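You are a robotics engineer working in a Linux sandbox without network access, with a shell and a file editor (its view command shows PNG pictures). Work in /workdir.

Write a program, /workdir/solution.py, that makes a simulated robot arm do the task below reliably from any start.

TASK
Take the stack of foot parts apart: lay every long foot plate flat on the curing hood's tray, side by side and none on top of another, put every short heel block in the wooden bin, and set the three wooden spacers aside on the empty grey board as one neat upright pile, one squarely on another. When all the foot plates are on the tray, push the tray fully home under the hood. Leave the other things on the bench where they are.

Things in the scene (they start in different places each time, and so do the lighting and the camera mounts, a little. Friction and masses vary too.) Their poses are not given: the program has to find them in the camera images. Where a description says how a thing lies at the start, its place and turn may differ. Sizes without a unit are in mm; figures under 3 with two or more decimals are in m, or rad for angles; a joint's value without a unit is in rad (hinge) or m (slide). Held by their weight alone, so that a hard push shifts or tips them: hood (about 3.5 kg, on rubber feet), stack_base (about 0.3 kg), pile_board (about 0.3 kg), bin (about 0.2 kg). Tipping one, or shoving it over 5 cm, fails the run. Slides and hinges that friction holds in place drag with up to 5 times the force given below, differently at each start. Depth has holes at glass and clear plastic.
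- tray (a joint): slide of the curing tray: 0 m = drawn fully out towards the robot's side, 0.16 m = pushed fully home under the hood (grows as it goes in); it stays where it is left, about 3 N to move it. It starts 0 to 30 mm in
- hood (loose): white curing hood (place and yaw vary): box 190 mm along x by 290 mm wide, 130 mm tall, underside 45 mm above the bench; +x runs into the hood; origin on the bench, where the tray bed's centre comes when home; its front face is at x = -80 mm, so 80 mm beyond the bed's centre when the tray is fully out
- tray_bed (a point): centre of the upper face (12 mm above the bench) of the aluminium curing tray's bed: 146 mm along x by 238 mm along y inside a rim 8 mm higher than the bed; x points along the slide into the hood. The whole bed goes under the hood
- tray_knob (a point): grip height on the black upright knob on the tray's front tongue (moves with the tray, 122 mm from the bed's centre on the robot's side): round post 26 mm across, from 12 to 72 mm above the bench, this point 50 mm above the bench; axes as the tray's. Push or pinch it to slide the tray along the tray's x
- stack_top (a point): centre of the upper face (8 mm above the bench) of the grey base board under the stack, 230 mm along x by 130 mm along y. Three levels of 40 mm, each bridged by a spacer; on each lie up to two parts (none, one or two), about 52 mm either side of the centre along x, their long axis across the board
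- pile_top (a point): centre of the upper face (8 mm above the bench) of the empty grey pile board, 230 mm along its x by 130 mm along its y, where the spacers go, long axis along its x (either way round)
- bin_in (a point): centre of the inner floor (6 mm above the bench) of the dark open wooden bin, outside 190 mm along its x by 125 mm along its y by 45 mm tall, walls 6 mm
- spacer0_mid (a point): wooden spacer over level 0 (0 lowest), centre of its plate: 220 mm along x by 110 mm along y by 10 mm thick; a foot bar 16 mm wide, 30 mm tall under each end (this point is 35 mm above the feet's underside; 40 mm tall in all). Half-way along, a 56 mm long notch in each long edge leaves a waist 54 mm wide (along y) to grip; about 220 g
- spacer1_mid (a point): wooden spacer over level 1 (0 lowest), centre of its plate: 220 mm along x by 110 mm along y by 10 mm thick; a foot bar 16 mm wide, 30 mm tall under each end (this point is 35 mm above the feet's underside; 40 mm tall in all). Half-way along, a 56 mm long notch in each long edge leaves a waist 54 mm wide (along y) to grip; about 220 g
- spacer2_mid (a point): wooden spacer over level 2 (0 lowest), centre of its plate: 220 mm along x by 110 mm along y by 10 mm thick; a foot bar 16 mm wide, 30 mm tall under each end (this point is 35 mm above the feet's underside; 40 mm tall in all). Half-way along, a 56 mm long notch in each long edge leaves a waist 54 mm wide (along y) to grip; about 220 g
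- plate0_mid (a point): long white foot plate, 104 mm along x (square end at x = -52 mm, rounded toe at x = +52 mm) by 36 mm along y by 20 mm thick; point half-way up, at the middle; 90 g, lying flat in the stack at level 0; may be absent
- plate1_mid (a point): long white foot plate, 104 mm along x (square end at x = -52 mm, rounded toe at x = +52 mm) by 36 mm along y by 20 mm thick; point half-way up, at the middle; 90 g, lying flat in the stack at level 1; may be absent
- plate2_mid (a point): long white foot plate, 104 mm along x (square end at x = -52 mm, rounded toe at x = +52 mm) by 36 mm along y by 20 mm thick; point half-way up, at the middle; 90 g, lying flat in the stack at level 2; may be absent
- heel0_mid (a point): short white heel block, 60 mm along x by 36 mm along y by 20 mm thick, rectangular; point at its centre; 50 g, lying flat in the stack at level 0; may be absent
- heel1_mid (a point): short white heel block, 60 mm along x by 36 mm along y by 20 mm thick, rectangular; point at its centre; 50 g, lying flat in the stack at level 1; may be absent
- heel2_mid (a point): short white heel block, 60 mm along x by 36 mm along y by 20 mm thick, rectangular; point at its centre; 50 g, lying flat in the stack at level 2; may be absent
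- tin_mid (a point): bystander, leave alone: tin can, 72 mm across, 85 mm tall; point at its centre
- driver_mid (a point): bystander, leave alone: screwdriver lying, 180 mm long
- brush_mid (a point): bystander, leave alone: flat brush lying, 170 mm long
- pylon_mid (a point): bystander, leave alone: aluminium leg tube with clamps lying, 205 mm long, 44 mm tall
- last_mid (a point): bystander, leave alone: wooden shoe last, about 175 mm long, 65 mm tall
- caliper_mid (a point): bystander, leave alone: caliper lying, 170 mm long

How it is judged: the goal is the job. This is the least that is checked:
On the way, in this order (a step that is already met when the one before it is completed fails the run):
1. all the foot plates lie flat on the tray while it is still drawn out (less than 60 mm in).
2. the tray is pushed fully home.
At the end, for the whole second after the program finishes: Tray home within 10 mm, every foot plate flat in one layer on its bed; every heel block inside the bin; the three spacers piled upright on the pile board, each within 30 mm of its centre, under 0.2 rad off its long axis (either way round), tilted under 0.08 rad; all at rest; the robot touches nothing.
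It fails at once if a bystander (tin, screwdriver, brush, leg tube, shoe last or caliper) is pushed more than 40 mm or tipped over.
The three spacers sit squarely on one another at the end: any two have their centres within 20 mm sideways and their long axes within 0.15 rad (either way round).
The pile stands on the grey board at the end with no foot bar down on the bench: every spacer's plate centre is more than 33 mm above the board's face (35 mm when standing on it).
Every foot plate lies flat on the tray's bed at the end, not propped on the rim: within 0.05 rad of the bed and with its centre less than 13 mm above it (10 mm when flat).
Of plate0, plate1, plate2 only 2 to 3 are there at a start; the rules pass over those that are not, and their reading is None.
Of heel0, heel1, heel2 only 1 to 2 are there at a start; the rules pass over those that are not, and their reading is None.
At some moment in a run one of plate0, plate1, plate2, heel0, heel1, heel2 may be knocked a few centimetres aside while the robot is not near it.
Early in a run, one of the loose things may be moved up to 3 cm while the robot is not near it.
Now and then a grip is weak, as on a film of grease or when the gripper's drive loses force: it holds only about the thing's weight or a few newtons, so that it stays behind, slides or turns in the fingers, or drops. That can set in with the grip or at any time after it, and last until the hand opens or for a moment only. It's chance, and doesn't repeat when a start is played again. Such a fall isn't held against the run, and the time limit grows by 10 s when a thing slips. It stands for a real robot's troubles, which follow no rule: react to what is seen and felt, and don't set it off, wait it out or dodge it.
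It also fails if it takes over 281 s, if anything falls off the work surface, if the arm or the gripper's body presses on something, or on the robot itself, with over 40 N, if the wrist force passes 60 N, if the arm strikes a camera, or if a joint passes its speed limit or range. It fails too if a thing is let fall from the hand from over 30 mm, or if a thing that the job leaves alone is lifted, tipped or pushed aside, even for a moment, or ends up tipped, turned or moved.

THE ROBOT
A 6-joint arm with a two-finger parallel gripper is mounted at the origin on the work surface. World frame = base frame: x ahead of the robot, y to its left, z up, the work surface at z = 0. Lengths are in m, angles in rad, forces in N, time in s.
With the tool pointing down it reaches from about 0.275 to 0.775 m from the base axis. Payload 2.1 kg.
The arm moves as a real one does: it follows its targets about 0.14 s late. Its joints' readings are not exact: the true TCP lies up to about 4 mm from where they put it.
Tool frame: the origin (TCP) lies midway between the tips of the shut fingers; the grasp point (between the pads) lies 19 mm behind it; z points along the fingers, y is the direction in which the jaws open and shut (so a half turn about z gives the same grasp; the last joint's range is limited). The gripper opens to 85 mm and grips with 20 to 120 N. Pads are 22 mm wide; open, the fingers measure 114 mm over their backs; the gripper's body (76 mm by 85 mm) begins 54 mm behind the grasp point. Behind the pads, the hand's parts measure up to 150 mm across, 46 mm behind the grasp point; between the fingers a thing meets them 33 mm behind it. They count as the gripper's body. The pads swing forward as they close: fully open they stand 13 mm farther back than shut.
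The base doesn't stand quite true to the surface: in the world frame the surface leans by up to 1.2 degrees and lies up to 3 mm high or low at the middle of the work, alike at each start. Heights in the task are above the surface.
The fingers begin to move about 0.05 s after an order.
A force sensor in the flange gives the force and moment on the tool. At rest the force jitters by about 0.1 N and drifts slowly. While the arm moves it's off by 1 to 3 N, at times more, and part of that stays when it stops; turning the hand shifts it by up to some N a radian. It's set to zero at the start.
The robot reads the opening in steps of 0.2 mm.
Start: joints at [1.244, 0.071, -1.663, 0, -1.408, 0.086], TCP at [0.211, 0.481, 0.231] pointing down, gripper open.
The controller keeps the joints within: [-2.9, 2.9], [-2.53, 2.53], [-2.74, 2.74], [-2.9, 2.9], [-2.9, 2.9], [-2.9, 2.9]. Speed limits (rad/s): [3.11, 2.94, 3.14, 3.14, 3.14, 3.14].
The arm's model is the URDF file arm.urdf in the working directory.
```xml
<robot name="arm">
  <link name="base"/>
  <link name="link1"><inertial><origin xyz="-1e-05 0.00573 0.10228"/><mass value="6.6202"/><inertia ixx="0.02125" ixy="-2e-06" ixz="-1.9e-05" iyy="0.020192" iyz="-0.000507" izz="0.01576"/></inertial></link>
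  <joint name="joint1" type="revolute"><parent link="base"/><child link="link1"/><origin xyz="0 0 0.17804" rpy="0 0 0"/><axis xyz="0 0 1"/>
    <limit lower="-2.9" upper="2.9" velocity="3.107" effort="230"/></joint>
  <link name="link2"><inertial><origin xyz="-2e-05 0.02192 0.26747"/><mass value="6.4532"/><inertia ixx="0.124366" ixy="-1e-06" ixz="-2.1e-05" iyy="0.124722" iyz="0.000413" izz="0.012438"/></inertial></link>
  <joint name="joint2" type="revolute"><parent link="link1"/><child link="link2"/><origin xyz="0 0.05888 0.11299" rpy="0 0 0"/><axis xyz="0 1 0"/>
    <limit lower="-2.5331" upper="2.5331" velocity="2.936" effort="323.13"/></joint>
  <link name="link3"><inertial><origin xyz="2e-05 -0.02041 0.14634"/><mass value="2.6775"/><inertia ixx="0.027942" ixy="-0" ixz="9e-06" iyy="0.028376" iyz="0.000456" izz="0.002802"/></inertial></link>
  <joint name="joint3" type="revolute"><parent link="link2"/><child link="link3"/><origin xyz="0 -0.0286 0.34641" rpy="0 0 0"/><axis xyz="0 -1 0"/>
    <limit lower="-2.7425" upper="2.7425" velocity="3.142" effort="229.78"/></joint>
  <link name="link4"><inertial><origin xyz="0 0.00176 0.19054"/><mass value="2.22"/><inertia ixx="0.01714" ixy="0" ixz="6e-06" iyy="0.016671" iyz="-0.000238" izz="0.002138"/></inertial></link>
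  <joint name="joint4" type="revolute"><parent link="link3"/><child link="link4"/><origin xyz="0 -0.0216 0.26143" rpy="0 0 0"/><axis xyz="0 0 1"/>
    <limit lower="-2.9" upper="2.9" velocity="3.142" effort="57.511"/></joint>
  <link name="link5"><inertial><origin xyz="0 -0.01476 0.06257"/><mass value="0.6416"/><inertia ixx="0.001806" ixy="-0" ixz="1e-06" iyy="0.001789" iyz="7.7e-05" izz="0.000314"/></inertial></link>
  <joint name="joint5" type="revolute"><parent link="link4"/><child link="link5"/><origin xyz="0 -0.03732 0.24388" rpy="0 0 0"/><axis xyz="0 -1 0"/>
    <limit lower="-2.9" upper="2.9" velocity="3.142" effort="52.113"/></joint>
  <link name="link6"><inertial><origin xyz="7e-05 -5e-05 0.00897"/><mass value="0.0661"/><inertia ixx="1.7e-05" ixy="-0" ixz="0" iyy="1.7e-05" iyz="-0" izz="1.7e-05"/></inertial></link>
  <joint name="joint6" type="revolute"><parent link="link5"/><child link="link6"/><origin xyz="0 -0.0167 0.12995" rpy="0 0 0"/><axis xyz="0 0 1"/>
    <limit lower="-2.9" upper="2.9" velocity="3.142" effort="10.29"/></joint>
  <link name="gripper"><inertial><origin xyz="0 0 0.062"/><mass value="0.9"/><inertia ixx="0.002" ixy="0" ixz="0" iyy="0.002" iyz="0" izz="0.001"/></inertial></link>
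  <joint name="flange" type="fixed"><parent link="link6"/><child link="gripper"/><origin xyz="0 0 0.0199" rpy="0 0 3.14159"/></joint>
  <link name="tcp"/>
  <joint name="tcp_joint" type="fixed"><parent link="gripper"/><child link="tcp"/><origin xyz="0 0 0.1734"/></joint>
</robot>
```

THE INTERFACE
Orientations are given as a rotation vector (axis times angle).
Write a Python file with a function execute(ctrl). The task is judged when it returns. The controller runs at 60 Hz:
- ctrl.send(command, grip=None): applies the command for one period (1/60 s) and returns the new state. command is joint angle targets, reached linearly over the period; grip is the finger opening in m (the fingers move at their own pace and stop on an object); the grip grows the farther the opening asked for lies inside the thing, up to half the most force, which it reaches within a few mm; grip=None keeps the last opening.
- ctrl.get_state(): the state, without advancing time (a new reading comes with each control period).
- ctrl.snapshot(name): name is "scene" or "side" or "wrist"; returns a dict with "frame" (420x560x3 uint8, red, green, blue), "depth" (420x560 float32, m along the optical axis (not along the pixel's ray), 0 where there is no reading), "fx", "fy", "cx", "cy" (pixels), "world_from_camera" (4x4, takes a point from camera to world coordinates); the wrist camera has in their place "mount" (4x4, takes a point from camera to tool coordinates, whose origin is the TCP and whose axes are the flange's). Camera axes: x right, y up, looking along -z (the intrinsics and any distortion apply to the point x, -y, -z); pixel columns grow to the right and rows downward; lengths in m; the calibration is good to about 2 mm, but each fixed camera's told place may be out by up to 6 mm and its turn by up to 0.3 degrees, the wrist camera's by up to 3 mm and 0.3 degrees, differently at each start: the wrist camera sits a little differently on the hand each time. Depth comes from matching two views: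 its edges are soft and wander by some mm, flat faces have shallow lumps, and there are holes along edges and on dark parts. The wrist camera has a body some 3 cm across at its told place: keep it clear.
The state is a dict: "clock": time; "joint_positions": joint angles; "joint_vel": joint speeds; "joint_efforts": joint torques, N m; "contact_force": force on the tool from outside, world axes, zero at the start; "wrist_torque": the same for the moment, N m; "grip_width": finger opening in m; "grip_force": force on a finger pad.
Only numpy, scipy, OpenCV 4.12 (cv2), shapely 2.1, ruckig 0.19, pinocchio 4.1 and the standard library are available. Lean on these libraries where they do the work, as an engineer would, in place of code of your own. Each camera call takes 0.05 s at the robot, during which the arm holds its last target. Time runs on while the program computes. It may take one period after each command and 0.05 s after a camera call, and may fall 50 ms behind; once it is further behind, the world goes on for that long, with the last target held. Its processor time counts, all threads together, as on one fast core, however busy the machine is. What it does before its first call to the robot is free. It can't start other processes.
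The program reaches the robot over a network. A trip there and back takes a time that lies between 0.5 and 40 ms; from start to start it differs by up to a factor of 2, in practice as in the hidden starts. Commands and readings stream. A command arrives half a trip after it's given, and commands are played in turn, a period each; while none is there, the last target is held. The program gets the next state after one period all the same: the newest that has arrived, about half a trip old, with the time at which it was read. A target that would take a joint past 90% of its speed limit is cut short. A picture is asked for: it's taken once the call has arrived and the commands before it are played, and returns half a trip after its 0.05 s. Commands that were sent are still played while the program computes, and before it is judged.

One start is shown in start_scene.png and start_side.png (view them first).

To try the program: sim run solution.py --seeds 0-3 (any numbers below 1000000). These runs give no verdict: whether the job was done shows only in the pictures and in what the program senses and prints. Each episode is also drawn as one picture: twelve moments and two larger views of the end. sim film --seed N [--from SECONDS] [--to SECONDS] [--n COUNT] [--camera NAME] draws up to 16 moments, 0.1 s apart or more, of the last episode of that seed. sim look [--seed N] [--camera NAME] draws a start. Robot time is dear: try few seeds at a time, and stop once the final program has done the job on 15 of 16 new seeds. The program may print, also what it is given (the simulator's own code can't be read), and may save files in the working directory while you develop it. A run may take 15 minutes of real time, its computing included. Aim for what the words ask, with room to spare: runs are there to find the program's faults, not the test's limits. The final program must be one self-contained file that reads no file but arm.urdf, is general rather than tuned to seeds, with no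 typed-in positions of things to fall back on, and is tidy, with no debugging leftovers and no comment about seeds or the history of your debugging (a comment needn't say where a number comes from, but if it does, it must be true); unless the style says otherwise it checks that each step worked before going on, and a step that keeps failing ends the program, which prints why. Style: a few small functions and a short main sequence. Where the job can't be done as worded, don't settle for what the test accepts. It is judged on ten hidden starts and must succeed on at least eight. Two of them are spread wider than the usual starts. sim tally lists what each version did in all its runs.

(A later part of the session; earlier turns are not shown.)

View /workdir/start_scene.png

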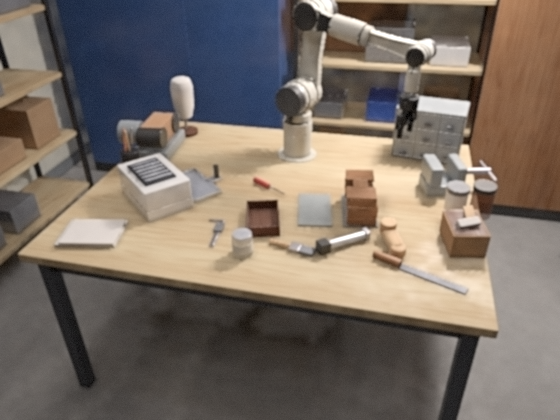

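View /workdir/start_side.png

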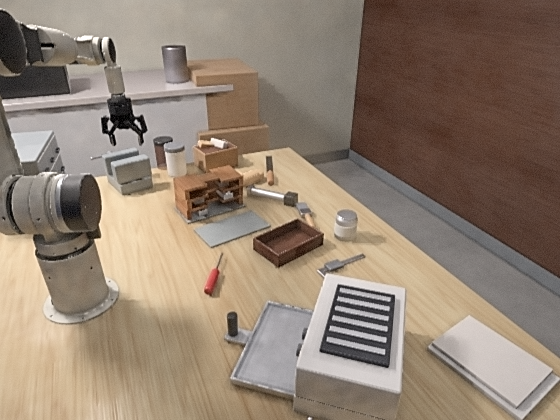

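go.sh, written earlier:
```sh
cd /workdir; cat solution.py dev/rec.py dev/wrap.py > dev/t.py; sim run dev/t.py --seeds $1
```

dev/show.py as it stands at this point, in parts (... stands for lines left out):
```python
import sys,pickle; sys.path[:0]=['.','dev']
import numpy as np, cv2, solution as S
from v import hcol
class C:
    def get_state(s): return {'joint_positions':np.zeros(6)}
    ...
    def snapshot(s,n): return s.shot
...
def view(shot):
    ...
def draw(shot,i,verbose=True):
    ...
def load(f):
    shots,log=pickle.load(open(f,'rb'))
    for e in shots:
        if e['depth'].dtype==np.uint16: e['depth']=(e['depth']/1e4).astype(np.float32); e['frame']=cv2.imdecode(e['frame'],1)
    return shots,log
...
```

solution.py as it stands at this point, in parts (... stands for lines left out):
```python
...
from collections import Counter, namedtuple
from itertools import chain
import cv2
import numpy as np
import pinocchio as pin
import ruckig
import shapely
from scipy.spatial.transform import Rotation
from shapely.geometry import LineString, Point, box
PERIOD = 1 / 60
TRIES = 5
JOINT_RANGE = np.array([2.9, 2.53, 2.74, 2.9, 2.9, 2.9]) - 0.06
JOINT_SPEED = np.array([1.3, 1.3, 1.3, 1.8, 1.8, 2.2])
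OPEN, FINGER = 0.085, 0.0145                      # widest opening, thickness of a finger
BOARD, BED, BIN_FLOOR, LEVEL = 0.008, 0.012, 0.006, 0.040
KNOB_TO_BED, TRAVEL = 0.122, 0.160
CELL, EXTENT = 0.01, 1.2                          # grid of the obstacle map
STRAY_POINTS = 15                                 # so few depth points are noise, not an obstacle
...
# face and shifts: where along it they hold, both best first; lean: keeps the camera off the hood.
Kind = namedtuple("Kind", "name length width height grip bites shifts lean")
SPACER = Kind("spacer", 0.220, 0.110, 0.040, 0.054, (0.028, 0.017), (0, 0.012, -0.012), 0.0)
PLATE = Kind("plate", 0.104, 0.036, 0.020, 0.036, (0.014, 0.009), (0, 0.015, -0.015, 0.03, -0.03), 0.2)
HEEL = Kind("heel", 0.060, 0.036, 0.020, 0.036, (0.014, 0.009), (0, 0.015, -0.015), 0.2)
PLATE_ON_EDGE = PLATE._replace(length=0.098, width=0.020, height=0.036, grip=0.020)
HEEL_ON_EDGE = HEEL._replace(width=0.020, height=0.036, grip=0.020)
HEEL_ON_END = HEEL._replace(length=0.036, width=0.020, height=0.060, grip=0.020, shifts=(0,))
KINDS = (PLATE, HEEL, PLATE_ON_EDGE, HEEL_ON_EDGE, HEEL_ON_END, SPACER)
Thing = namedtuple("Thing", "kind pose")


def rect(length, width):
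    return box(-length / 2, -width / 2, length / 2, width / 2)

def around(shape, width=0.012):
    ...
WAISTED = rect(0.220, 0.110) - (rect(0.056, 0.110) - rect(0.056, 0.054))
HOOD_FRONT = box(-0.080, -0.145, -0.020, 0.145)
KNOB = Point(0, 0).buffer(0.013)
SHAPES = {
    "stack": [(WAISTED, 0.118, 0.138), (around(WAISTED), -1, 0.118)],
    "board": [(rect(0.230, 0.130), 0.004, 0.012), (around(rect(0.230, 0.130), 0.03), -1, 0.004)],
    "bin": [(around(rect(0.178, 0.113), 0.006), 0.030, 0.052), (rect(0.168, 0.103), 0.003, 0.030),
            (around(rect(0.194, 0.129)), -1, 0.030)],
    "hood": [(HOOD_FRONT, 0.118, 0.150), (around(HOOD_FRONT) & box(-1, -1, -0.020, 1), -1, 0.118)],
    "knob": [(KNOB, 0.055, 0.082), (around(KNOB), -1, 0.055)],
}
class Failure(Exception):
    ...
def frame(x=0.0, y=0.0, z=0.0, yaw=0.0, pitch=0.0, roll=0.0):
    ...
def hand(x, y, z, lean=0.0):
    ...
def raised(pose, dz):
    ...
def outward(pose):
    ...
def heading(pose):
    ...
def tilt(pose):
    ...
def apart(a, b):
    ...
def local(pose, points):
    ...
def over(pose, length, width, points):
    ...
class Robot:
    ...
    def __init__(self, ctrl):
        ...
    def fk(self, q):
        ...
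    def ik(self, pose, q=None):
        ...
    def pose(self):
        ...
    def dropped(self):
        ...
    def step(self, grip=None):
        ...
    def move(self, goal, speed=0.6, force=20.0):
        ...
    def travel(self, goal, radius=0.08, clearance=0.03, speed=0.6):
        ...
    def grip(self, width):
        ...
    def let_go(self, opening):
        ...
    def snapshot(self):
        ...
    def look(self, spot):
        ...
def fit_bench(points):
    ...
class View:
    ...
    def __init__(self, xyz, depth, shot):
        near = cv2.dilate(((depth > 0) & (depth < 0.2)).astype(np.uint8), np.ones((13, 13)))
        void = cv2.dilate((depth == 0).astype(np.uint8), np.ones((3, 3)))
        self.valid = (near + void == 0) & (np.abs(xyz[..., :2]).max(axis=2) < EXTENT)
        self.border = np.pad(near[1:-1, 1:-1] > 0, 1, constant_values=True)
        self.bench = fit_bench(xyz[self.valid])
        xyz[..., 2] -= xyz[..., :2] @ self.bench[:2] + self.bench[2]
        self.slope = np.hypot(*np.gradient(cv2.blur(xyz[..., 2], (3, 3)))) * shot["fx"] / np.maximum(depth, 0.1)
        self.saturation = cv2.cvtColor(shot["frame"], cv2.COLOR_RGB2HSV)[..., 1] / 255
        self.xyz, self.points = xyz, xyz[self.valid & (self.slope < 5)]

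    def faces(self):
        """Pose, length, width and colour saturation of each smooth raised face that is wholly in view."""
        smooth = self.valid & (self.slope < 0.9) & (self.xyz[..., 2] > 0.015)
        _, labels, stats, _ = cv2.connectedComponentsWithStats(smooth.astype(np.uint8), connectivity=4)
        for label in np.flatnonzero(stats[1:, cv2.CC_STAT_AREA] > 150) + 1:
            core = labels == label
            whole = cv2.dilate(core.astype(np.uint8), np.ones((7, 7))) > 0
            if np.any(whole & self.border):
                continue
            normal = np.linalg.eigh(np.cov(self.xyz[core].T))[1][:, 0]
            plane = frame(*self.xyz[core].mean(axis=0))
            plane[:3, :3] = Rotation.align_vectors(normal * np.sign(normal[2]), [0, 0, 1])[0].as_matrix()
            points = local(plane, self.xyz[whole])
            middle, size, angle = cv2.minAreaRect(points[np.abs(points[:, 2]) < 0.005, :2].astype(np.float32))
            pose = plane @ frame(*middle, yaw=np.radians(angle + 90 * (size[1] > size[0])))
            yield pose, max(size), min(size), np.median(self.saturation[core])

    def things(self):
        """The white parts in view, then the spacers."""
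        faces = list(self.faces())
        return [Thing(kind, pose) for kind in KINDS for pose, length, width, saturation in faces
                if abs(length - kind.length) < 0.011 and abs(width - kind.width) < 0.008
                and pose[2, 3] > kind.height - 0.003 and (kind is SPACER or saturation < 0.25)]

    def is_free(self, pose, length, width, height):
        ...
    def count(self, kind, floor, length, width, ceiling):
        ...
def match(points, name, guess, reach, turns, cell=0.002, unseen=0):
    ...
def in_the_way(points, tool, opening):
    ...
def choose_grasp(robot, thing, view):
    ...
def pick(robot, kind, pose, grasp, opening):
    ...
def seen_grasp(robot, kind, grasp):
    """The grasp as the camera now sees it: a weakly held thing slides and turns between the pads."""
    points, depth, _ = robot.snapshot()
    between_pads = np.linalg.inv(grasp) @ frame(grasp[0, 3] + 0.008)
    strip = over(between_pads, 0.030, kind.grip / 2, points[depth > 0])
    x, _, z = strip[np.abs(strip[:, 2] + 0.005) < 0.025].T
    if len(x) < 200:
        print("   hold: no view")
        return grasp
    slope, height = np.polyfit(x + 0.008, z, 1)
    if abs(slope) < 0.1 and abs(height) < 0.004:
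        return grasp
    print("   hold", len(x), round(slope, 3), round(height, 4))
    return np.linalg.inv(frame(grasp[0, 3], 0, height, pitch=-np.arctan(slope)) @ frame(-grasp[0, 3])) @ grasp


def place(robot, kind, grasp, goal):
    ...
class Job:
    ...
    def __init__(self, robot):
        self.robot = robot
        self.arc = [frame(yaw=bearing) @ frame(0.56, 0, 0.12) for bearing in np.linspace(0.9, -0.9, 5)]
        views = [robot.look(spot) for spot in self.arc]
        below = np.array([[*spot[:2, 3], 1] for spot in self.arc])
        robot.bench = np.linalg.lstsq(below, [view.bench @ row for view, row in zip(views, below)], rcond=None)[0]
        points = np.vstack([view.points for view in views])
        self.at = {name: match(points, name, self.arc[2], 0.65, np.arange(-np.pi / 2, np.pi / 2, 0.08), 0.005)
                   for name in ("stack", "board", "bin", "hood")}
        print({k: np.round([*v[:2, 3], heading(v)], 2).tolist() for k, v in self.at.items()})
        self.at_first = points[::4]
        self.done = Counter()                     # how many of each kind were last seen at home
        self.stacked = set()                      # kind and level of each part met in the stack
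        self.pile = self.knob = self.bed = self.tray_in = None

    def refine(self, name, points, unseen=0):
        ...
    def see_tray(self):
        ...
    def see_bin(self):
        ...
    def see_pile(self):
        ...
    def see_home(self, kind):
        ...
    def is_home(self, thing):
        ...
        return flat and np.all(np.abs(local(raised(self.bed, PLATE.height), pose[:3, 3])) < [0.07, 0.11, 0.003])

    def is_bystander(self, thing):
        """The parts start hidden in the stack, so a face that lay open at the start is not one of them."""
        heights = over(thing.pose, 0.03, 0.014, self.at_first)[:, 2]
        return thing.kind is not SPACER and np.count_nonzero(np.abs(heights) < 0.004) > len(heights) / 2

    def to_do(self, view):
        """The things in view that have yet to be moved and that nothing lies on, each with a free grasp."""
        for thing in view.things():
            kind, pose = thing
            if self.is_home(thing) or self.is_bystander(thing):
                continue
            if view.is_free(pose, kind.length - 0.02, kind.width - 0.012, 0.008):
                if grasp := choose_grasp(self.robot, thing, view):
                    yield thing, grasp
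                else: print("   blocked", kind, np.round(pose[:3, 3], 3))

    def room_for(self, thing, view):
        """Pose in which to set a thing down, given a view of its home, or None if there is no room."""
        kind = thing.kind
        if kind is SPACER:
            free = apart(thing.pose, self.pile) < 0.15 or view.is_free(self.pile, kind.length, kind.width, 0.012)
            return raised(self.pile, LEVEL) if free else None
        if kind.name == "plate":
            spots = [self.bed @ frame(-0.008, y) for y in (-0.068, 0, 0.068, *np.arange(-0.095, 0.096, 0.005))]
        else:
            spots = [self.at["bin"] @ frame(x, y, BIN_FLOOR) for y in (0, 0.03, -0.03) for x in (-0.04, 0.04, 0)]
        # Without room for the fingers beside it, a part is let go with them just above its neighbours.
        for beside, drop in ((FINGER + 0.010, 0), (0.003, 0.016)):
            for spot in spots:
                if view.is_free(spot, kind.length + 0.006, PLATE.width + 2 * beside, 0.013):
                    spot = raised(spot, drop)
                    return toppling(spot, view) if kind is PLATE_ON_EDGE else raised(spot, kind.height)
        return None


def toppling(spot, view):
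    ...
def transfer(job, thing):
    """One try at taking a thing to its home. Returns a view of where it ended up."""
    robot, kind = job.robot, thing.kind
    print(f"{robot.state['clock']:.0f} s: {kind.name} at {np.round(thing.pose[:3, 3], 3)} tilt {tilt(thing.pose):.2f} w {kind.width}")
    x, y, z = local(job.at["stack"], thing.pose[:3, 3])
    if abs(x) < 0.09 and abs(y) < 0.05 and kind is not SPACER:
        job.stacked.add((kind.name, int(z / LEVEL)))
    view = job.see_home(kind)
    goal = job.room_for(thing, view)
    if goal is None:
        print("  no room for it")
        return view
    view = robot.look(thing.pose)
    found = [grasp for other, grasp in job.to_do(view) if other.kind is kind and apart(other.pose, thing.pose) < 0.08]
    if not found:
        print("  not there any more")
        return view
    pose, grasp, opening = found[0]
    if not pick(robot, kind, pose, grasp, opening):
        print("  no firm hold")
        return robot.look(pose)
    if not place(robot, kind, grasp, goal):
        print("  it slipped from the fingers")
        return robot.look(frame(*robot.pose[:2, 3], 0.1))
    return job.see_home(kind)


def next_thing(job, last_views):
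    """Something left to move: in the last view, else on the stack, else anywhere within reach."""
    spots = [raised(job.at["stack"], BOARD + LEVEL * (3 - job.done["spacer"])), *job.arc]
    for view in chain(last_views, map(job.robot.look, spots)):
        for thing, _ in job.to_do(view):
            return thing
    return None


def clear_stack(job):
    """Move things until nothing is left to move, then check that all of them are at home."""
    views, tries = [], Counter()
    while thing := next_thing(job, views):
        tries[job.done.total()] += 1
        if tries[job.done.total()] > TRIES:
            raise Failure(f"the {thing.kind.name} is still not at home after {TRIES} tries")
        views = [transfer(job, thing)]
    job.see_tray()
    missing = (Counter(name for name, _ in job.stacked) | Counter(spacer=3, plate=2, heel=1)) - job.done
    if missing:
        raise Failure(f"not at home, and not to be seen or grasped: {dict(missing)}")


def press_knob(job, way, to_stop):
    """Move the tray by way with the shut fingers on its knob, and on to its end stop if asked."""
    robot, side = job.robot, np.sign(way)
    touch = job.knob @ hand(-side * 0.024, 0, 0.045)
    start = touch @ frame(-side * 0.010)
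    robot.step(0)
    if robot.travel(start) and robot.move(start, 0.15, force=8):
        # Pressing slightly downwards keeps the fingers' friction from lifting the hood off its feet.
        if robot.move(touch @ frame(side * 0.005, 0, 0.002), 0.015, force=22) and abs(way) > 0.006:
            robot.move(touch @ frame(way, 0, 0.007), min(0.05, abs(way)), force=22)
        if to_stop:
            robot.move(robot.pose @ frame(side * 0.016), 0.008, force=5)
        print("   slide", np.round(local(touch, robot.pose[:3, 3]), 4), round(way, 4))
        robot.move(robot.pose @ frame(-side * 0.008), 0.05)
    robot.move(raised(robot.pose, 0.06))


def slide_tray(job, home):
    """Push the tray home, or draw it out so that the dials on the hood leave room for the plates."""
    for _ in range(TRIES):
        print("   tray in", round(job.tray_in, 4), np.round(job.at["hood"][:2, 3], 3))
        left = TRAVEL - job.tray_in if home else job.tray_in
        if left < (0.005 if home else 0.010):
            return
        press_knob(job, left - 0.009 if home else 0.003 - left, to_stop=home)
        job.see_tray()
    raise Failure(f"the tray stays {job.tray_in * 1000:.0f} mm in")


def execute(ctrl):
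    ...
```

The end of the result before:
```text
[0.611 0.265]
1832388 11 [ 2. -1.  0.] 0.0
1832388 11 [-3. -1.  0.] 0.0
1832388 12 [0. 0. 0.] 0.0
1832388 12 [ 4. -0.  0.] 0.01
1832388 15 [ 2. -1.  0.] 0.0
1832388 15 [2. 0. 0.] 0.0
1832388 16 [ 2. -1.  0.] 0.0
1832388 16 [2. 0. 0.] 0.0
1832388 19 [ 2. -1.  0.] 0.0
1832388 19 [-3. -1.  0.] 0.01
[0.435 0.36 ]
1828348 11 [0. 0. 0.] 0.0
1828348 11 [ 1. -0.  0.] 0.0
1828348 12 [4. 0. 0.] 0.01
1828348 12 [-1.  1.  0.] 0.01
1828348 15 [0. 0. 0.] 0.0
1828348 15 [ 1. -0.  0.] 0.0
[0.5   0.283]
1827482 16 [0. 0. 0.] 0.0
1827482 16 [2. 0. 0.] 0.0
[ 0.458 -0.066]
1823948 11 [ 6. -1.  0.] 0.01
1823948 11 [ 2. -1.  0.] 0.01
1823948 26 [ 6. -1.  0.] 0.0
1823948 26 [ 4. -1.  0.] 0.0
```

```bash
cd /workdir; time sh dev/go.sh 4-7 > log2.txt; grep -v -E "match|peaks|printed" log2.txt; grep peaks log2.txt
```

```text
seed 4: ran (152.32 s, 3.73 s of it while the program computed)
    {'stack': [0.52, -0.08, 0.19], 'board': [0.5, 0.29, 0.27], 'bin': [0.57, 0.1, 0.27], 'hood': [0.55, -0.42, -0.69]}
       count plate 0.0
       tray in 0.0118 [ 0.545 -0.418]
       slide [-0.0088  0.      0.007 ] -0.0088
       count plate 0.0
       tray in 0.0076 [ 0.547 -0.416]
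    16 s: spacer at [ 0.517 -0.085  0.128] tilt 0.00 w 0.11
       gripped 22.4 0.0529 61 [ 0.     0.    -0.028  0.078]
       pile [-0.0047  0.0006  0.0399] -0.013 0.001
    32 s: plate at [ 0.571 -0.083  0.108] tilt 0.01 w 0.036
       count plate 0.0
       gripped 37.9 0.0346 61 [ 0.     0.    -0.014  0.06 ]
       count plate 0.95
       blocked Kind(name='heel', length=0.036, width=0.02, height=0.06, grip=0.02, bites=(0.014, 0.009), shifts=(0,), lean=0.2) [ 0.464 -0.379  0.106]
    47 s: spacer at [ 0.52  -0.09   0.088] tilt 0.00 w 0.11
       pile [-0.0013  0.      0.    ] 0.014 0.002
       gripped 53.6 0.0529 61 [ 0.     0.    -0.028  0.078]
       dropped 54.1 [ 0.52  -0.089  0.1  ]
      it slipped from the fingers
    56 s: spacer at [ 0.518 -0.087  0.088] tilt 0.00 w 0.11
       pile [-0.0001 -0.0003 -0.    ] -0.012 0.001
       gripped 62.8 0.0529 61 [ 0.     0.    -0.028  0.078]
       pile [-0.0004  0.0002  0.0401] -0.007 0.001
    70 s: heel at [ 0.468 -0.091  0.068] tilt 0.01 w 0.036
       count heel 0.0
       gripped 76.5 0.0346 59 [ 0.     0.    -0.014  0.06 ]
       touched 0.0023
       count heel 0.98
    84 s: plate at [ 0.572 -0.082  0.068] tilt 0.01 w 0.036
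       count plate 0.93
       gripped 90.3 0.0346 60 [ 0.     0.    -0.014  0.06 ]
       count plate 1.89
    98 s: heel at [ 0.34  -0.235  0.072] tilt 0.03 w 0.02
       count heel 0.95
      not there any more
    103 s: spacer at [ 0.52  -0.086  0.048] tilt 0.00 w 0.11
       pile [-0.0009  0.001  -0.    ] -0.006 0.001
       gripped 109.1 0.0531 61 [ 0.     0.    -0.028  0.078]
       pile [-0.0005  0.0009  0.04  ] -0.003 0.001
    116 s: plate at [ 0.574 -0.082  0.028] tilt 0.02 w 0.036
       count plate 1.9
       gripped 123.0 0.0346 62 [ 0.     0.    -0.014  0.06 ]
       count plate 2.88
       count plate 2.9
       tray in 0.0091 [ 0.545 -0.418]
       slide [ 0.148  -0.0002  0.0072] 0.1419
       count plate 0.0
       tray in 0.1607 [ 0.545 -0.418]
    done
    saved data/run_1894852.pkl
seed 5: ran (44.54 s, 1.77 s of it while the program computed)
    {'stack': [0.52, 0.19, 0.27], 'board': [0.46, -0.07, 0.19], 'bin': [0.34, 0.36, 0.43], 'hood': [0.58, -0.44, -0.69]}
       count plate 0.0
       tray in 0.0104 [ 0.578 -0.431]
       slide [-0.0074  0.      0.007 ] -0.0074
       count plate 0.0
       tray in 0.0102 [ 0.58  -0.429]
       slide [-0.0072  0.      0.007 ] -0.0072
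       count plate 0.0
       tray in 0.0102 [ 0.58  -0.429]
       slide [-0.0072  0.      0.007 ] -0.0072
       count plate 0.0
       tray in 0.0104 [ 0.58  -0.429]
       slide [-0.0074  0.      0.007 ] -0.0074
       count plate 0.0
       tray in 0.0104 [ 0.58  -0.429]
       slide [-0.0074  0.      0.007 ] -0.0074
       count plate 0.0
    stopped: the tray stays 10 mm in
    saved data/run_1884500.pkl
seed 6: ran (138.16 s, 3.59 s of it while the program computed)
    {'stack': [0.55, 0.16, 0.19], 'board': [0.44, 0.36, 0.43], 'bin': [0.58, -0.02, 0.43], 'hood': [0.58, -0.43, -0.69]}
       count plate 0.0
       tray in 0.0257 [ 0.571 -0.43 ]
       slide [-0.0227  0.      0.007 ] -0.0227
       count plate 0.0
       tray in 0.0085 [ 0.571 -0.43 ]
    16 s: spacer at [0.548 0.161 0.128] tilt 0.00 w 0.11
       gripped 22.4 0.0529 62 [ 0.     0.    -0.028  0.078]
       touched 0.0055
       pile [-0.0052  0.0009  0.0399] -0.005 0.001
       blocked Kind(name='heel', length=0.06, width=0.036, height=0.02, grip=0.036, bites=(0.014, 0.009), shifts=(0, 0.015, -0.015), lean=0.2) [0.51  0.22  0.028]
    31 s: spacer at [0.549 0.16  0.088] tilt 0.00 w 0.11
       pile [0.0004 0.0005 0.    ] 0.014 0.0
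       blocked Kind(name='heel', length=0.06, width=0.036, height=0.02, grip=0.036, bites=(0.014, 0.009), shifts=(0, 0.015, -0.015), lean=0.2) [0.51  0.221 0.028]
       gripped 36.9 0.0529 62 [ 0.     0.    -0.028  0.078]
       pile [0.0001 0.0004 0.0401] -0.006 0.0
    44 s: plate at [0.598 0.169 0.068] tilt 0.00 w 0.036
       count plate 0.0
       gripped 51.3 0.0343 61 [ 0.     0.    -0.014  0.06 ]
       count plate 0.95
    62 s: spacer at [0.544 0.161 0.048] tilt 0.00 w 0.11
       pile [ 0.0006  0.0006 -0.    ] -0.008 0.001
       gripped 67.8 0.0529 62 [ 0.012  0.    -0.028  0.078]
       pile [-0.0009  0.0006  0.0401] -0.019 0.001
    75 s: plate at [0.511 0.204 0.028] tilt 0.01 w 0.036
       count plate 0.96
       gripped 81.7 0.0343 59 [ 0.     0.    -0.014  0.06 ]
       dropped 82.2 [0.509 0.205 0.041]
      it slipped from the fingers
    85 s: plate at [0.51  0.204 0.028] tilt 0.00 w 0.036
       count plate 0.95
       gripped 91.6 0.0343 59 [ 0.     0.    -0.014  0.06 ]
       count plate 1.91
    102 s: heel at [0.595 0.174 0.028] tilt 0.01 w 0.036
       count heel 0.0
       gripped 108.0 0.0346 59 [ 0.     0.    -0.014  0.06 ]
       count heel 1.0
    115 s: heel at [ 0.358 -0.258  0.072] tilt 0.06 w 0.02
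       count heel 0.98
      not there any more
       count plate 1.9
       tray in 0.0085 [ 0.571 -0.43 ]
       slide [ 0.1491 -0.0006  0.0073] 0.1425
       count plate 0.0
       tray in 0.1594 [ 0.571 -0.43 ]
    done
    saved data/run_1892434.pkl
seed 7: ran (130.63 s, 3.1 s of it while the program computed)
    {'stack': [0.38, 0.4, 0.27], 'board': [0.43, 0.24, 0.19], 'bin': [0.64, -0.1, 0.27], 'hood': [0.5, -0.47, -0.69]}
       count plate 0.0
       tray in 0.0147 [ 0.505 -0.47 ]
       slide [-0.0117  0.      0.007 ] -0.0117
       count plate 0.0
       tray in 0.0091 [ 0.505 -0.47 ]
    16 s: spacer at [0.387 0.394 0.128] tilt 0.00 w 0.11
       gripped 22.6 0.0529 62 [ 0.     0.    -0.028  0.078]
       pile [-0.0015  0.0011  0.0399] -0.006 0.0
    30 s: plate at [0.437 0.411 0.108] tilt 0.00 w 0.036
       count plate 0.0
       gripped 37.2 0.0343 60 [ 0.     0.    -0.014  0.06 ]
       count plate 0.99
    49 s: spacer at [0.383 0.395 0.088] tilt 0.00 w 0.11
       pile [ 0.0015  0.0007 -0.    ] 0.011 0.002
       gripped 54.4 0.0529 61 [ 0.     0.    -0.028  0.078]
       pile [0.0009 0.0017 0.04  ] -0.006 0.001
    61 s: plate at [0.437 0.406 0.068] tilt 0.02 w 0.036
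       count plate 0.96
       gripped 68.8 0.0343 62 [ 0.     0.    -0.014  0.06 ]
       count plate 1.91
    80 s: heel at [0.337 0.383 0.068] tilt 0.02 w 0.036
       count heel 0.0
       gripped 87.4 0.0343 59 [ 0.     0.    -0.014  0.06 ]
       count heel 0.95
    98 s: spacer at [0.386 0.398 0.048] tilt 0.00 w 0.11
       pile [ 0.0004 -0.0009  0.    ] -0.007 0.003
       gripped 103.5 0.0529 62 [ 0.     0.    -0.028  0.078]
       pile [0.0004 0.0007 0.04  ] -0.006 0.001
       count plate 1.89
       tray in 0.0091 [ 0.505 -0.47 ]
       slide [0.148  0.     0.0073] 0.1419
       count plate 0.0
       tray in 0.1581 [ 0.505 -0.47 ]
    done
    saved data/run_1891307.pkl
seed 4 drawn, picture: /workdir/pics/film_12_4.png
seed 5 drawn, picture: /workdir/pics/film_12_5.png
seed 6 drawn, picture: /workdir/pics/film_12_6.png
seed 7 drawn, picture: /workdir/pics/film_12_7.png
4 run
  peaks (forces smoothed over 0.04 s; joint_speed as a share of its limit): {'wrist_N': 21.21, 'joint_speed': 0.68}
  peaks (forces smoothed over 0.04 s; joint_speed as a share of its limit): {'wrist_N': 12.89, 'joint_speed': 0.33}
  peaks (forces smoothed over 0.04 s; joint_speed as a share of its limit): {'wrist_N': 22.43, 'joint_speed': 0.68}
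  peaks (forces smoothed over 0.04 s; joint_speed as a share of its limit): {'wrist_N': 21.13, 'joint_speed': 0.66}

real	2m20.860s
user	0m0.028s
sys	0m0.000s
```

```bash
cd /workdir; cat > dev/bias.py <<'E'
import sys; sys.path[:0]=['.','dev']
from show import *
for f in sys.argv[1:]:
    shots,log=load(f'data/run_{f}.pkl'); print(f, np.round(shots[0]['mount'][:3,3],4))
    sv=[s for s in shots if s['state']['clock']>.5][:5]
    vs=[view(s) for s in sv]; B=np.array([np.arctan2(T[1,3],T[0,3]) for v,T in vs])
    A=np.vstack([np.c_[np.ones(5),np.zeros(5),np.cos(B),-np.sin(B)],np.c_[np.zeros(5),np.ones(5),np.sin(B),np.cos(B)]])
    y=np.r_[[v.bench[0] for v,T in vs],[v.bench[1] for v,T in vs]]
    print(' true slope, radial err, tang err',np.round(np.linalg.lstsq(A,y,rcond=None)[0],4))
    for i,s in enumerate(shots):
        w=s['state']['grip_width']
        if .05<w<.056:
            c.shot=s; R.mount=s['mount']; p,d,_=R.snapshot(); p=p[d>0]
            z0=np.median(p[(abs(p[:,0]-.06)<.01)&(abs(p[:,1])<.02)&(p[:,2]<0),2]); top=p[abs(p[:,2]-z0)<.003]
            wing=top[(abs(top[:,1])>.036)&(abs(top[:,1])<.048)&(top[:,0]>.016)]; mid=top[(top[:,0]>.05)&(top[:,0]<.08)]
            print('  spacer in hand',i,'top z %.1f notch x %.1f  y mid %.1f'%(z0*1e3,np.percentile(wing[:,0],1)*1e3,500*(np.percentile(mid[:,1],1)+np.percentile(mid[:,1],99))))
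        if .03<w<.04:
            c.shot=s; R.mount=s['mount']; p,d,_=R.snapshot(); p=S.local(np.linalg.inv(S.hand(0,0,-.014,.2)),p[d>0]); top=p[(abs(p[:,2])<.005)&(abs(p[:,1])<.008)]
            print('  part in hand',i,'end x %.1f'%(np.percentile(top[:,0],99.5)*1e3))
    # pads, open
    s=shots[3]; c.shot=s; p,d,_=R.snapshot(); p=p[(d>0)&(d<.2)]
    for sg in (1,-1):
        q=p[(p[:,2]>-.04)&(p[:,2]<-.02)&(sg*p[:,1]>0)]; t=p[sg*p[:,1]>0]
        print('  pad x max %.1f  y inner %.1f tip z %.1f'%(np.percentile(q[:,0],85)*1e3,np.percentile(abs(q[:,1]),10)*1e3,np.percentile(t[:,2],99.5)*1e3))
E
python3 dev/bias.py 1894852 1892434 1891307 1832388 1823948 1884500
```

```text
1894852 [ 0.0834  0.0154 -0.1431]
Traceback (most recent call last):
  File "/workdir/dev/bias.py", line 5, in <module>
    sv=[s for s in shots if s['state']['clock']>.5][:5]
                            ~~~~~~~~~~^^^^^^^^^
TypeError: 'NoneType' object is not subscriptable
```

```bash
cd /workdir; sed -i "s/^    for e in shots:$/    shots=[e for e in shots if e['state'] is not None]\n    for e in shots:/" dev/show.py; python3 dev/bias.py 1894852 1892434 1891307 1832388 1823948 1884500
```

```text
1894852 [ 0.0834  0.0154 -0.1431]
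 true slope, radial err, tang err [-0.0051 -0.0091  0.0044  0.0022]
  spacer in hand 10 top z -28.1 notch x 28.8  y mid 0.4
  part in hand 15 end x 52.5
  spacer in hand 23 top z -28.2 notch x 28.9  y mid 0.5
  part in hand 27 end x 30.3
  part in hand 31 end x 53.4
  spacer in hand 38 top z -28.5 notch x 28.2  y mid 0.4
  part in hand 42 end x 52.1
  pad x max 11.6  y inner 42.7 tip z -17.0
  pad x max 11.4  y inner 42.2 tip z -12.3
1892434 [ 0.0834  0.0154 -0.1431]
 true slope, radial err, tang err [-0.005  -0.0091  0.0044  0.0028]
  spacer in hand 10 top z -28.4 notch x 29.7  y mid 1.7
  spacer in hand 15 top z -28.6 notch x 29.8  y mid 1.4
  part in hand 19 end x 51.7
  spacer in hand 24 top z -28.8 notch x 17.6  y mid 2.2
  part in hand 31 end x 50.5
  part in hand 36 end x 29.2
  pad x max 11.3  y inner 43.4 tip z -17.3
  pad x max 11.3  y inner 41.1 tip z -16.7
1891307 [ 0.0834  0.0154 -0.1431]
 true slope, radial err, tang err [-0.005  -0.0091  0.003   0.0003]
  spacer in hand 10 top z -27.6 notch x 31.9  y mid -0.9
  part in hand 14 end x 51.7
  spacer in hand 19 top z -27.7 notch x 31.0  y mid -0.4
  part in hand 23 end x 49.8
  part in hand 28 end x 28.0
  spacer in hand 33 top z -27.7 notch x 30.4  y mid -0.0
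  pad x max 11.2  y inner 41.6 tip z -19.5
  pad x max 11.1  y inner 42.8 tip z -15.1
1832388 [ 0.0834  0.0154 -0.1431]
 true slope, radial err, tang err [-0.005  -0.009   0.0044  0.0035]
  spacer in hand 10 top z -28.6 notch x 30.7  y mid 0.4
  spacer in hand 14 top z -29.5 notch x 30.0  y mid 0.7
  spacer in hand 18 top z -29.4 notch x 29.8  y mid 0.9
  part in hand 24 end x 49.7
  part in hand 29 end x 30.7
  spacer in hand 34 top z -28.9 notch x 30.0  y mid 0.2
  part in hand 38 end x 50.1
  spacer in hand 43 top z -29.1 notch x 31.1  y mid 0.1
  part in hand 48 end x 28.0
  pad x max 10.9  y inner 42.6 tip z -20.7
  pad x max 11.1  y inner 41.9 tip z -15.6
1823948 [ 0.0834  0.0154 -0.1431]
 true slope, radial err, tang err [-0.005  -0.0092  0.0061  0.0012]
  spacer in hand 10 top z -27.1 notch x 29.5  y mid 0.7
  part in hand 18 end x 31.7
  part in hand 23 end x 55.0
  spacer in hand 28 top z -27.1 notch x 28.5  y mid 1.0
  pad x max 13.2  y inner 43.0 tip z -17.7
  pad x max 13.2  y inner 41.0 tip z -12.6
1884500 [ 0.0834  0.0154 -0.1431]
 true slope, radial err, tang err [-0.0051 -0.0092  0.0062  0.0011]
  pad x max 13.1  y inner 43.2 tip z -18.7
  pad x max 13.6  y inner 41.2 tip z -13.3
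```

```bash
cd /workdir; cat > dev/white.py <<'E'
import sys; sys.path[:0]=['.','dev']
from show import *
for f in sys.argv[1:]:
    shots,log=load(f'data/run_{f}.pkl'); rows=[]
    for i,s in enumerate(shots):
        if s['state']['grip_width']<.08: continue
        v,T=view(s); V=s['frame'].max(2); ref=np.median(V[v.valid&(abs(v.xyz[...,2])<.003)])
        for kind,pose in v.things():
            if kind is S.SPACER: continue
            p=S.local(pose,v.xyz.reshape(-1,3)); m=(abs(p[:,0])<kind.length/2-.004)&(abs(p[:,1])<kind.width/2-.004)&(abs(p[:,2])<.004)
            rows.append((round(np.median(V.ravel()[m])/ref,2),round(np.median(v.saturation.ravel()[m]),2),i,kind.name,kind.length,kind.width,np.round(pose[:3,3]*1e3).tolist()))
    rows.sort(); print(f,len(rows),'max sat',max(r[1] for r in rows))
    for k,r in enumerate(rows):
        if k<4 or r[5]<.03: print('  ',*r)
E
python3 dev/white.py 1894852 1892434 1891307 1832388 1823948
```

```text
1894852 70 max sat 0.16
   0.35 0.16 45 heel 0.036 0.02 [-53.0, 493.0, 108.0]
   0.39 0.16 0 heel 0.036 0.02 [-53.0, 493.0, 108.0]
   0.47 0.12 32 heel 0.036 0.02 [340.0, -235.0, 72.0]
   0.48 0.11 29 heel 0.036 0.02 [342.0, -236.0, 72.0]
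   0.48 0.12 6 heel 0.036 0.02 [341.0, -235.0, 72.0]
   0.48 0.12 50 heel 0.036 0.02 [340.0, -236.0, 72.0]
   0.56 0.07 9 heel 0.036 0.02 [465.0, -378.0, 106.0]
   0.56 0.07 17 heel 0.036 0.02 [464.0, -379.0, 106.0]
1892434 43 max sat 0.12
   0.31 0.11 1 heel 0.036 0.02 [370.0, -263.0, 71.0]
   0.41 0.09 34 heel 0.036 0.02 [357.0, -259.0, 72.0]
   0.58 0.08 25 plate 0.098 0.02 [236.0, 591.0, 47.0]
   0.65 0.12 44 heel 0.06 0.02 [755.0, -52.0, 76.0]
1891307 32 max sat 0.08
   0.37 0.05 42 heel 0.036 0.02 [411.0, -388.0, 72.0]
   0.4 0.07 21 heel 0.036 0.02 [392.0, -466.0, 107.0]
   0.52 0.08 7 plate 0.098 0.02 [204.0, 583.0, 48.0]
   0.52 0.08 9 plate 0.098 0.02 [204.0, 583.0, 47.0]
1832388 49 max sat 0.13
   0.32 0.06 30 heel 0.036 0.02 [345.0, -223.0, 72.0]
   0.32 0.08 27 heel 0.036 0.02 [344.0, -223.0, 72.0]
   0.33 0.09 49 heel 0.036 0.02 [344.0, -223.0, 72.0]
   0.34 0.08 46 heel 0.036 0.02 [344.0, -222.0, 72.0]
   0.39 0.13 23 plate 0.098 0.02 [214.0, 587.0, 47.0]
   0.42 0.1 25 heel 0.036 0.02 [343.0, -222.0, 72.0]
   0.42 0.13 9 plate 0.098 0.02 [238.0, 593.0, 46.0]
   0.42 0.13 26 plate 0.098 0.02 [237.0, 592.0, 46.0]
   0.47 0.1 4 heel 0.036 0.02 [368.0, -240.0, 72.0]
   0.6 0.06 57 heel 0.036 0.02 [482.0, -364.0, 107.0]
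   0.94 0.05 44 plate 0.098 0.02 [756.0, 326.0, 34.0]
1823948 18 max sat 0.11
   0.24 0.0 0 heel 0.06 0.02 [228.0, 691.0, 50.0]
   0.3 0.11 15 heel 0.036 0.02 [363.0, -244.0, 72.0]
   0.31 0.1 14 heel 0.036 0.02 [363.0, -242.0, 72.0]
   0.32 0.09 22 heel 0.036 0.02 [361.0, -242.0, 72.0]
   0.39 0.1 26 heel 0.036 0.02 [363.0, -247.0, 72.0]
   0.54 0.06 21 heel 0.036 0.02 [493.0, -396.0, 106.0]
```

```bash
cd /workdir; sed -i 's/if k<4 or r\[5\]<.03: print/if r[5]>.03 and (n:=globals().get("n",0)+1)<5 or (r[5]<.03 and r[0]>.6): print/; s/rows.sort();/rows.sort(); n=0;/' dev/white.py; python3 dev/white.py 1894852 1892434 1891307 1832388 1823948
```

```text
1894852 70 max sat 0.16
   0.88 0.06 48 heel 0.06 0.036 [529.0, 92.0, 25.0]
   0.9 0.07 45 heel 0.06 0.036 [529.0, 91.0, 26.0]
   0.96 0.07 29 plate 0.104 0.036 [571.0, -82.0, 68.0]
   0.96 0.07 44 heel 0.06 0.036 [529.0, 91.0, 26.0]
1892434 43 max sat 0.12
   0.65 0.12 44 heel 0.06 0.02 [755.0, -52.0, 76.0]
   0.85 0.07 45 heel 0.06 0.036 [539.0, -39.0, 26.0]
   0.92 0.08 47 heel 0.06 0.036 [539.0, -39.0, 26.0]
   0.94 0.07 46 heel 0.06 0.036 [539.0, -39.0, 26.0]
   0.99 0.08 44 heel 0.06 0.036 [540.0, -40.0, 26.0]
1891307 32 max sat 0.08
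   0.95 0.07 29 plate 0.104 0.036 [383.0, -364.0, 32.0]
   0.98 0.07 38 plate 0.104 0.036 [385.0, -364.0, 32.0]
   0.98 0.07 39 plate 0.104 0.036 [343.0, -418.0, 32.0]
   1.02 0.07 39 plate 0.104 0.036 [384.0, -364.0, 32.0]
1832388 49 max sat 0.13
   0.89 0.07 51 plate 0.104 0.036 [706.0, 372.0, 33.0]
   0.94 0.05 44 plate 0.098 0.02 [756.0, 326.0, 34.0]
   1.05 0.05 44 heel 0.06 0.036 [683.0, 390.0, 33.0]
   1.06 0.09 53 plate 0.104 0.036 [396.0, -347.0, 32.0]
   1.07 0.09 53 plate 0.104 0.036 [436.0, -293.0, 32.0]
1823948 18 max sat 0.11
   1.13 0.07 12 plate 0.104 0.036 [463.0, 170.0, 108.0]
   1.13 0.07 14 heel 0.06 0.036 [562.0, 198.0, 108.0]
   1.13 0.07 14 plate 0.104 0.036 [463.0, 170.0, 108.0]
   1.13 0.07 15 heel 0.06 0.036 [562.0, 198.0, 108.0]
```

```bash
cd /workdir; python3 - <<'E'
s=open('solution.py').read()
def rep(a,b):
    global s
    assert s.count(a)==1,(a,s.count(a)); s=s.replace(a,b)
rep('''HEEL_ON_END = HEEL._replace(length=0.036, width=0.020, height=0.060, grip=0.020, shifts=(0,))
''','')
rep("HEEL_ON_EDGE, HEEL_ON_END, SPACER","HEEL_ON_EDGE, SPACER")
rep('''        self.saturation = cv2.cvtColor(shot["frame"], cv2.COLOR_RGB2HSV)[..., 1] / 255
''','''        _, saturation, brightness = cv2.split(cv2.cvtColor(shot["frame"], cv2.COLOR_RGB2HSV))
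        self.white = (saturation < 64) & (brightness > 0.6 * np.median(brightness[self.valid]))
''')
rep("Pose, length, width and colour saturation of","Pose, length, width and whiteness of")
rep("np.median(self.saturation[core])","self.white[core].mean() > 0.5")
rep("length, width, saturation in faces","length, width, white in faces")
rep("(kind is SPACER or saturation < 0.25)","(white or kind is SPACER)")
rep('''        self.pile = self.knob''','''        self.doubts = []                          # places where a close look showed nothing to move
        self.pile = self.knob''')
rep('''    def to_do(self, view):''','''    def stack_top(self):
        return raised(self.at["stack"], BOARD + LEVEL * (3 - self.done["spacer"]))

    def is_under_stack(self, thing):
        """Whether a part lies in or close beside what is left of the stack, where it is half hidden."""
        x, y, z = local(self.stack_top(), thing.pose[:3, 3])
        return thing.kind is not SPACER and abs(x) < 0.14 and abs(y) < 0.11 and z < -0.005

    def to_do(self, view):''')
rep("if self.is_home(thing) or self.is_bystander(thing):","if self.is_home(thing) or self.is_bystander(thing) or self.is_under_stack(thing):")
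rep('''    x, y, z = local(job.at["stack"], thing.pose[:3, 3])
    if abs(x) < 0.09 and abs(y) < 0.05 and kind is not SPACER:
        job.stacked.add((kind.name, int(z / LEVEL)))
''','''    job.note(thing)
''')
rep('''    def room_for(self''','''    def note(self, thing):
        """Keep track of where the stack stands and of the parts that it held."""
        kind, pose = thing
        x, y, z = local(self.stack_top(), pose[:3, 3])
        if kind is SPACER and np.hypot(x, y) < 0.05 and abs(z) < 0.005:
            self.at["stack"] = frame(*pose[:2, 3], yaw=heading(pose))
        elif kind is not SPACER and abs(x) < 0.09 and abs(y) < 0.05 and abs(z - kind.height) < 0.005:
            self.stacked.add((kind.name, self.done["spacer"]))

    def room_for(self''')
rep('''        print("  not there any more")
''','''        print("  nothing to move there after all")
        job.doubts.append(thing.pose)
''')
rep('''    spots = [raised(job.at["stack"], BOARD + LEVEL * (3 - job.done["spacer"])), *job.arc]
    for view in chain(last_views, map(job.robot.look, spots)):
        for thing, _ in job.to_do(view):
            return thing
''','''    for view in chain(last_views, map(job.robot.look, [job.stack_top(), *job.arc])):
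        for thing, _ in job.to_do(view):
            if sum(np.linalg.norm(thing.pose[:3, 3] - doubt[:3, 3]) < 0.015 for doubt in job.doubts) < 2:
                return thing
''')
rep('''        tries[job.done.total()] += 1
        if tries[job.done.total()] > TRIES:''','''        stage = job.done.total(), len(job.doubts)
        tries[stage] += 1
        if tries[stage] > TRIES:''')
rep("else 0.003 - left,","else -left,")
rep('''    if abs(slope) < 0.1 and abs(height) < 0.004:''','''    if abs(slope) * kind.length / 2 + abs(height) < 0.004:''')
rep("pitch=-np.arctan(slope))","pitch=-np.clip(slope, -0.2, 0.2))")
rep("touch @ frame(side * 0.005, 0, 0.002), 0.015, force=22) and abs(way) > 0.006:","touch @ frame(side * 0.005, 0, 0.002), 0.015, force=22) and side * way > 0.006:")
rep("robot, side = job.robot, np.sign(way)","robot, side = job.robot, 1 if home else -1")
rep("def press_knob(job, way, to_stop):","def press_knob(job, way, home):")
rep("if to_stop:","if home:")
rep("to_stop=home","home")
rep("and on to its end stop if asked.","and on to its end stop if it is to go home.")
open('solution.py','w').write(s)
E
cat > dev/drop.py <<'E'

class Dropper(Rec):
    """Development only: opens the fingers for a moment during a carry."""
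    def __init__(s,c):
        super().__init__(c); s.cmd=None; s.t0=None; s.n=0; s.until=-1; s.rng=np.random.default_rng(); s.k=0
    def send(s,q,grip=None):
        if grip is not None: s.cmd=grip
        st=s.last; t=st['clock']
        held=s.cmd==0 and st['grip_force']>40 and st['grip_width']>.015
        if held and s.t0 is None:
            s.t0=t; s.k+=1; s.when=t+s.rng.uniform(1.1,3.6) if s.k%2==1 and s.n<6 else 1e9
        if s.cmd: s.t0=None
        if held and t>s.when:
            s.when=1e9; s.until=t+.25; s.w=st['grip_width']+.002; s.n+=1; print('   INJECT %.1f after %.1f'%(t,t-s.t0))
        return super().send(q,s.w if t<s.until else s.cmd)
_execute=execute
def execute(ctrl):
    ctrl=Dropper(ctrl)
    try: _execute(ctrl)
    finally: ctrl.save()
E
cat > dev/godrop.sh <<'E'
cd /workdir; cat solution.py dev/rec.py dev/drop.py > dev/tdrop.py; sim run dev/tdrop.py --seeds $1
E
time sh dev/godrop.sh 8-9 > log3.txt; grep -v -E "match|printed" log3.txt
```

```text
seed 8: ran (214.42 s, 4.6 s of it while the program computed)
  peaks (forces smoothed over 0.04 s; joint_speed as a share of its limit): {'wrist_N': 16.36, 'joint_speed': 0.68}
    {'stack': [0.58, 0.26, 0.11], 'board': [0.46, 0.42, 0.19], 'bin': [0.5, 0.01, 0.27], 'hood': [0.5, -0.5, -0.61]}
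       count plate 0.0
       tray in 0.0075 [ 0.493 -0.491]
    9 s: spacer at [0.579 0.256 0.128] tilt 0.00 w 0.11
       gripped 15.2 0.0529 62 [ 0.     0.    -0.028  0.078]
       INJECT 17.6 after 2.5
       dropped 18.0 [0.453 0.422 0.117]
      it slipped from the fingers
    20 s: spacer at [0.469 0.442 0.048] tilt 0.00 w 0.11
       pile [0.0181 0.0156 0.0399] 0.007 0.002
       gripped 25.7 0.0529 62 [ 0.     0.    -0.028  0.078]
       pile [-0.0009  0.0007  0.04  ] -0.012 0.0
    33 s: heel at [0.529 0.246 0.108] tilt 0.01 w 0.036
       count heel 0.0
       gripped 39.3 0.0346 61 [ 0.     0.    -0.014  0.06 ]
       INJECT 41.6 after 2.4
       hold 2191 -0.018 -0.0215
       dropped 42.0 [ 0.459 -0.002  0.148]
      it slipped from the fingers
    45 s: plate at [0.634 0.26  0.108] tilt 0.00 w 0.036
       count plate 0.0
       gripped 53.0 0.0346 62 [ 0.     0.    -0.014  0.06 ]
       count plate 0.94
    64 s: spacer at [0.581 0.254 0.088] tilt 0.00 w 0.11
       pile [ 0.0004  0.0001 -0.    ] -0.003 0.001
       gripped 70.1 0.0529 62 [ 0.     0.    -0.028  0.078]
       INJECT 71.6 after 1.6
       dropped 72.0 [0.491 0.376 0.157]
      it slipped from the fingers
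    74 s: spacer at [0.53  0.375 0.077] tilt 0.27 w 0.11
       pile [ 0.066  -0.0607  0.0292] 0.051 0.266
       pile [-0.0001  0.0005  0.    ] 0.007 0.003
       gripped 79.3 0.0524 61 [ 0.     0.    -0.017  0.078]
       pile [0.0008 0.0004 0.0401] 0.004 0.001
    86 s: plate at [0.631 0.263 0.068] tilt 0.01 w 0.036
       count plate 0.99
       gripped 93.7 0.0346 62 [ 0.     0.    -0.014  0.06 ]
       dropped 94.1 [0.631 0.263 0.08 ]
      it slipped from the fingers
    97 s: plate at [0.631 0.263 0.068] tilt 0.01 w 0.036
       count plate 0.99
       gripped 103.9 0.0346 61 [ 0.     0.    -0.014  0.06 ]
       count plate 1.93
    115 s: spacer at [0.579 0.256 0.048] tilt 0.00 w 0.11
       pile [-0.0015  0.0005 -0.    ] -0.015 0.001
       gripped 121.2 0.0529 62 [ 0.     0.    -0.028  0.078]
       INJECT 123.9 after 2.8
       dropped 124.2 [0.453 0.423 0.129]
      it slipped from the fingers
    127 s: spacer at [0.458 0.442 0.128] tilt 0.00 w 0.11
       pile [0.0063 0.0176 0.04  ] -0.003 0.0
       gripped 131.6 0.0529 62 [ 0.     0.    -0.028  0.078]
       pile [0.0014 0.0005 0.0401] 0.014 0.001
    138 s: plate at [0.526 0.247 0.028] tilt 0.00 w 0.036
       count plate 1.94
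       gripped 145.6 0.0346 61 [ 0.     0.    -0.014  0.06 ]
       INJECT 146.9 after 1.3
       dropped 147.3 [0.517 0.203 0.151]
      it slipped from the fingers
    150 s: plate at [0.576 0.264 0.044] tilt 0.00 w 0.02
       count plate 1.94
       gripped 156.5 0.0185 60 [ 0.     0.    -0.014  0.044]
       count plate 1.95
    166 s: plate at [ 0.384 -0.369  0.048] tilt 0.01 w 0.02
       count plate 1.97
       gripped 170.1 0.0181 62 [ 0.     0.    -0.009  0.044]
       INJECT 172.6 after 2.5
       count plate 2.92
    179 s: heel at [0.637 0.345 0.025] tilt 0.19 w 0.036
       count heel 0.98
       gripped 186.1 0.0346 60 [ 0.     0.    -0.014  0.06 ]
       count heel 1.97
       count plate 2.91
       tray in 0.0074 [ 0.515 -0.461]
       slide [ 0.15   -0.0003  0.0073] 0.1436
       count plate 0.0
       tray in 0.1602 [ 0.517 -0.459]
    done
    saved data/run_1937351.pkl
seed 9: ran (123.87 s, 2.48 s of it while the program computed)
  peaks (forces smoothed over 0.04 s; joint_speed as a share of its limit): {'wrist_N': 13.04, 'joint_speed': 0.66}
    {'stack': [0.49, -0.1, 0.51], 'board': [0.57, 0.12, 0.11], 'bin': [0.4, 0.26, 0.35], 'hood': [0.52, -0.48, -0.61]}
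       count plate 0.0
       tray in 0.0175 [ 0.525 -0.475]
       slide [-0.0175 -0.      0.007 ] -0.0175
       count plate 0.0
       tray in 0.0052 [ 0.523 -0.477]
    16 s: spacer at [ 0.484 -0.103  0.128] tilt 0.00 w 0.11
       gripped 21.9 0.0529 61 [ 0.     0.    -0.028  0.078]
       INJECT 24.9 after 3.1
       dropped 25.2 [0.562 0.117 0.049]
      it slipped from the fingers
    28 s: spacer at [0.556 0.122 0.048] tilt 0.00 w 0.11
       pile [-0.0062  0.0054  0.04  ] 0.008 0.001
      nothing to move there after all
    29 s: plate at [ 0.439 -0.13   0.108] tilt 0.02 w 0.036
       count plate 0.0
       gripped 35.5 0.0343 60 [ 0.     0.    -0.014  0.06 ]
       touched 0.0031
       count plate 1.0
    45 s: spacer at [ 0.484 -0.106  0.088] tilt 0.00 w 0.11
       pile [-0.0007  0.0003 -0.    ] 0.013 0.001
       gripped 51.0 0.0529 61 [ 0.     0.    -0.028  0.078]
       INJECT 52.6 after 1.7
       dropped 53.0 [0.543 0.081 0.156]
      it slipped from the fingers
    55 s: spacer at [0.526 0.037 0.066] tilt 0.24 w 0.11
       pile [ 0.0005  0.0013 -0.    ] -0.008 0.004
       pile [-0.0414 -0.082   0.0185] 0.059 0.235
       gripped 60.1 0.0524 61 [ 0.     0.    -0.017  0.078]
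       pile [ 0.0011 -0.0006  0.0402] 0.006 0.001
    68 s: spacer at [ 0.486 -0.103  0.048] tilt 0.00 w 0.11
       pile [ 0.0013  0.0005 -0.    ] 0.003 0.001
       gripped 73.9 0.0529 61 [ 0.     0.    -0.028  0.078]
       INJECT 76.5 after 2.8
       dropped 76.9 [0.559 0.123 0.128]
      it slipped from the fingers
    79 s: spacer at [0.556 0.135 0.128] tilt 0.00 w 0.11
       pile [0.0001 0.012  0.0402] 0.007 0.001
       gripped 84.1 0.0529 61 [ 0.     0.    -0.028  0.078]
       pile [ 0.0003 -0.0013  0.0402] -0.009 0.0
    91 s: plate at [ 0.536 -0.083  0.028] tilt 0.03 w 0.036
       count plate 0.98
       gripped 96.8 0.0346 61 [ 0.     0.    -0.014  0.06 ]
       dropped 97.2 [ 0.532 -0.083  0.041]
      it slipped from the fingers
    100 s: plate at [ 0.533 -0.083  0.028] tilt 0.01 w 0.036
       count plate 0.97
       gripped 105.6 0.0346 61 [ 0.     0.    -0.014  0.06 ]
       count plate 1.93
       count plate 1.91
    stopped: not at home, and not to be seen or grasped: {'heel': 1}
    saved data/run_1928149.pkl
seed 8 drawn, picture: /workdir/pics/film_14_8.png
seed 9 drawn, picture: /workdir/pics/film_14_9.png
2 run

real	3m38.315s
user	0m0.030s
sys	0m0.006s
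```

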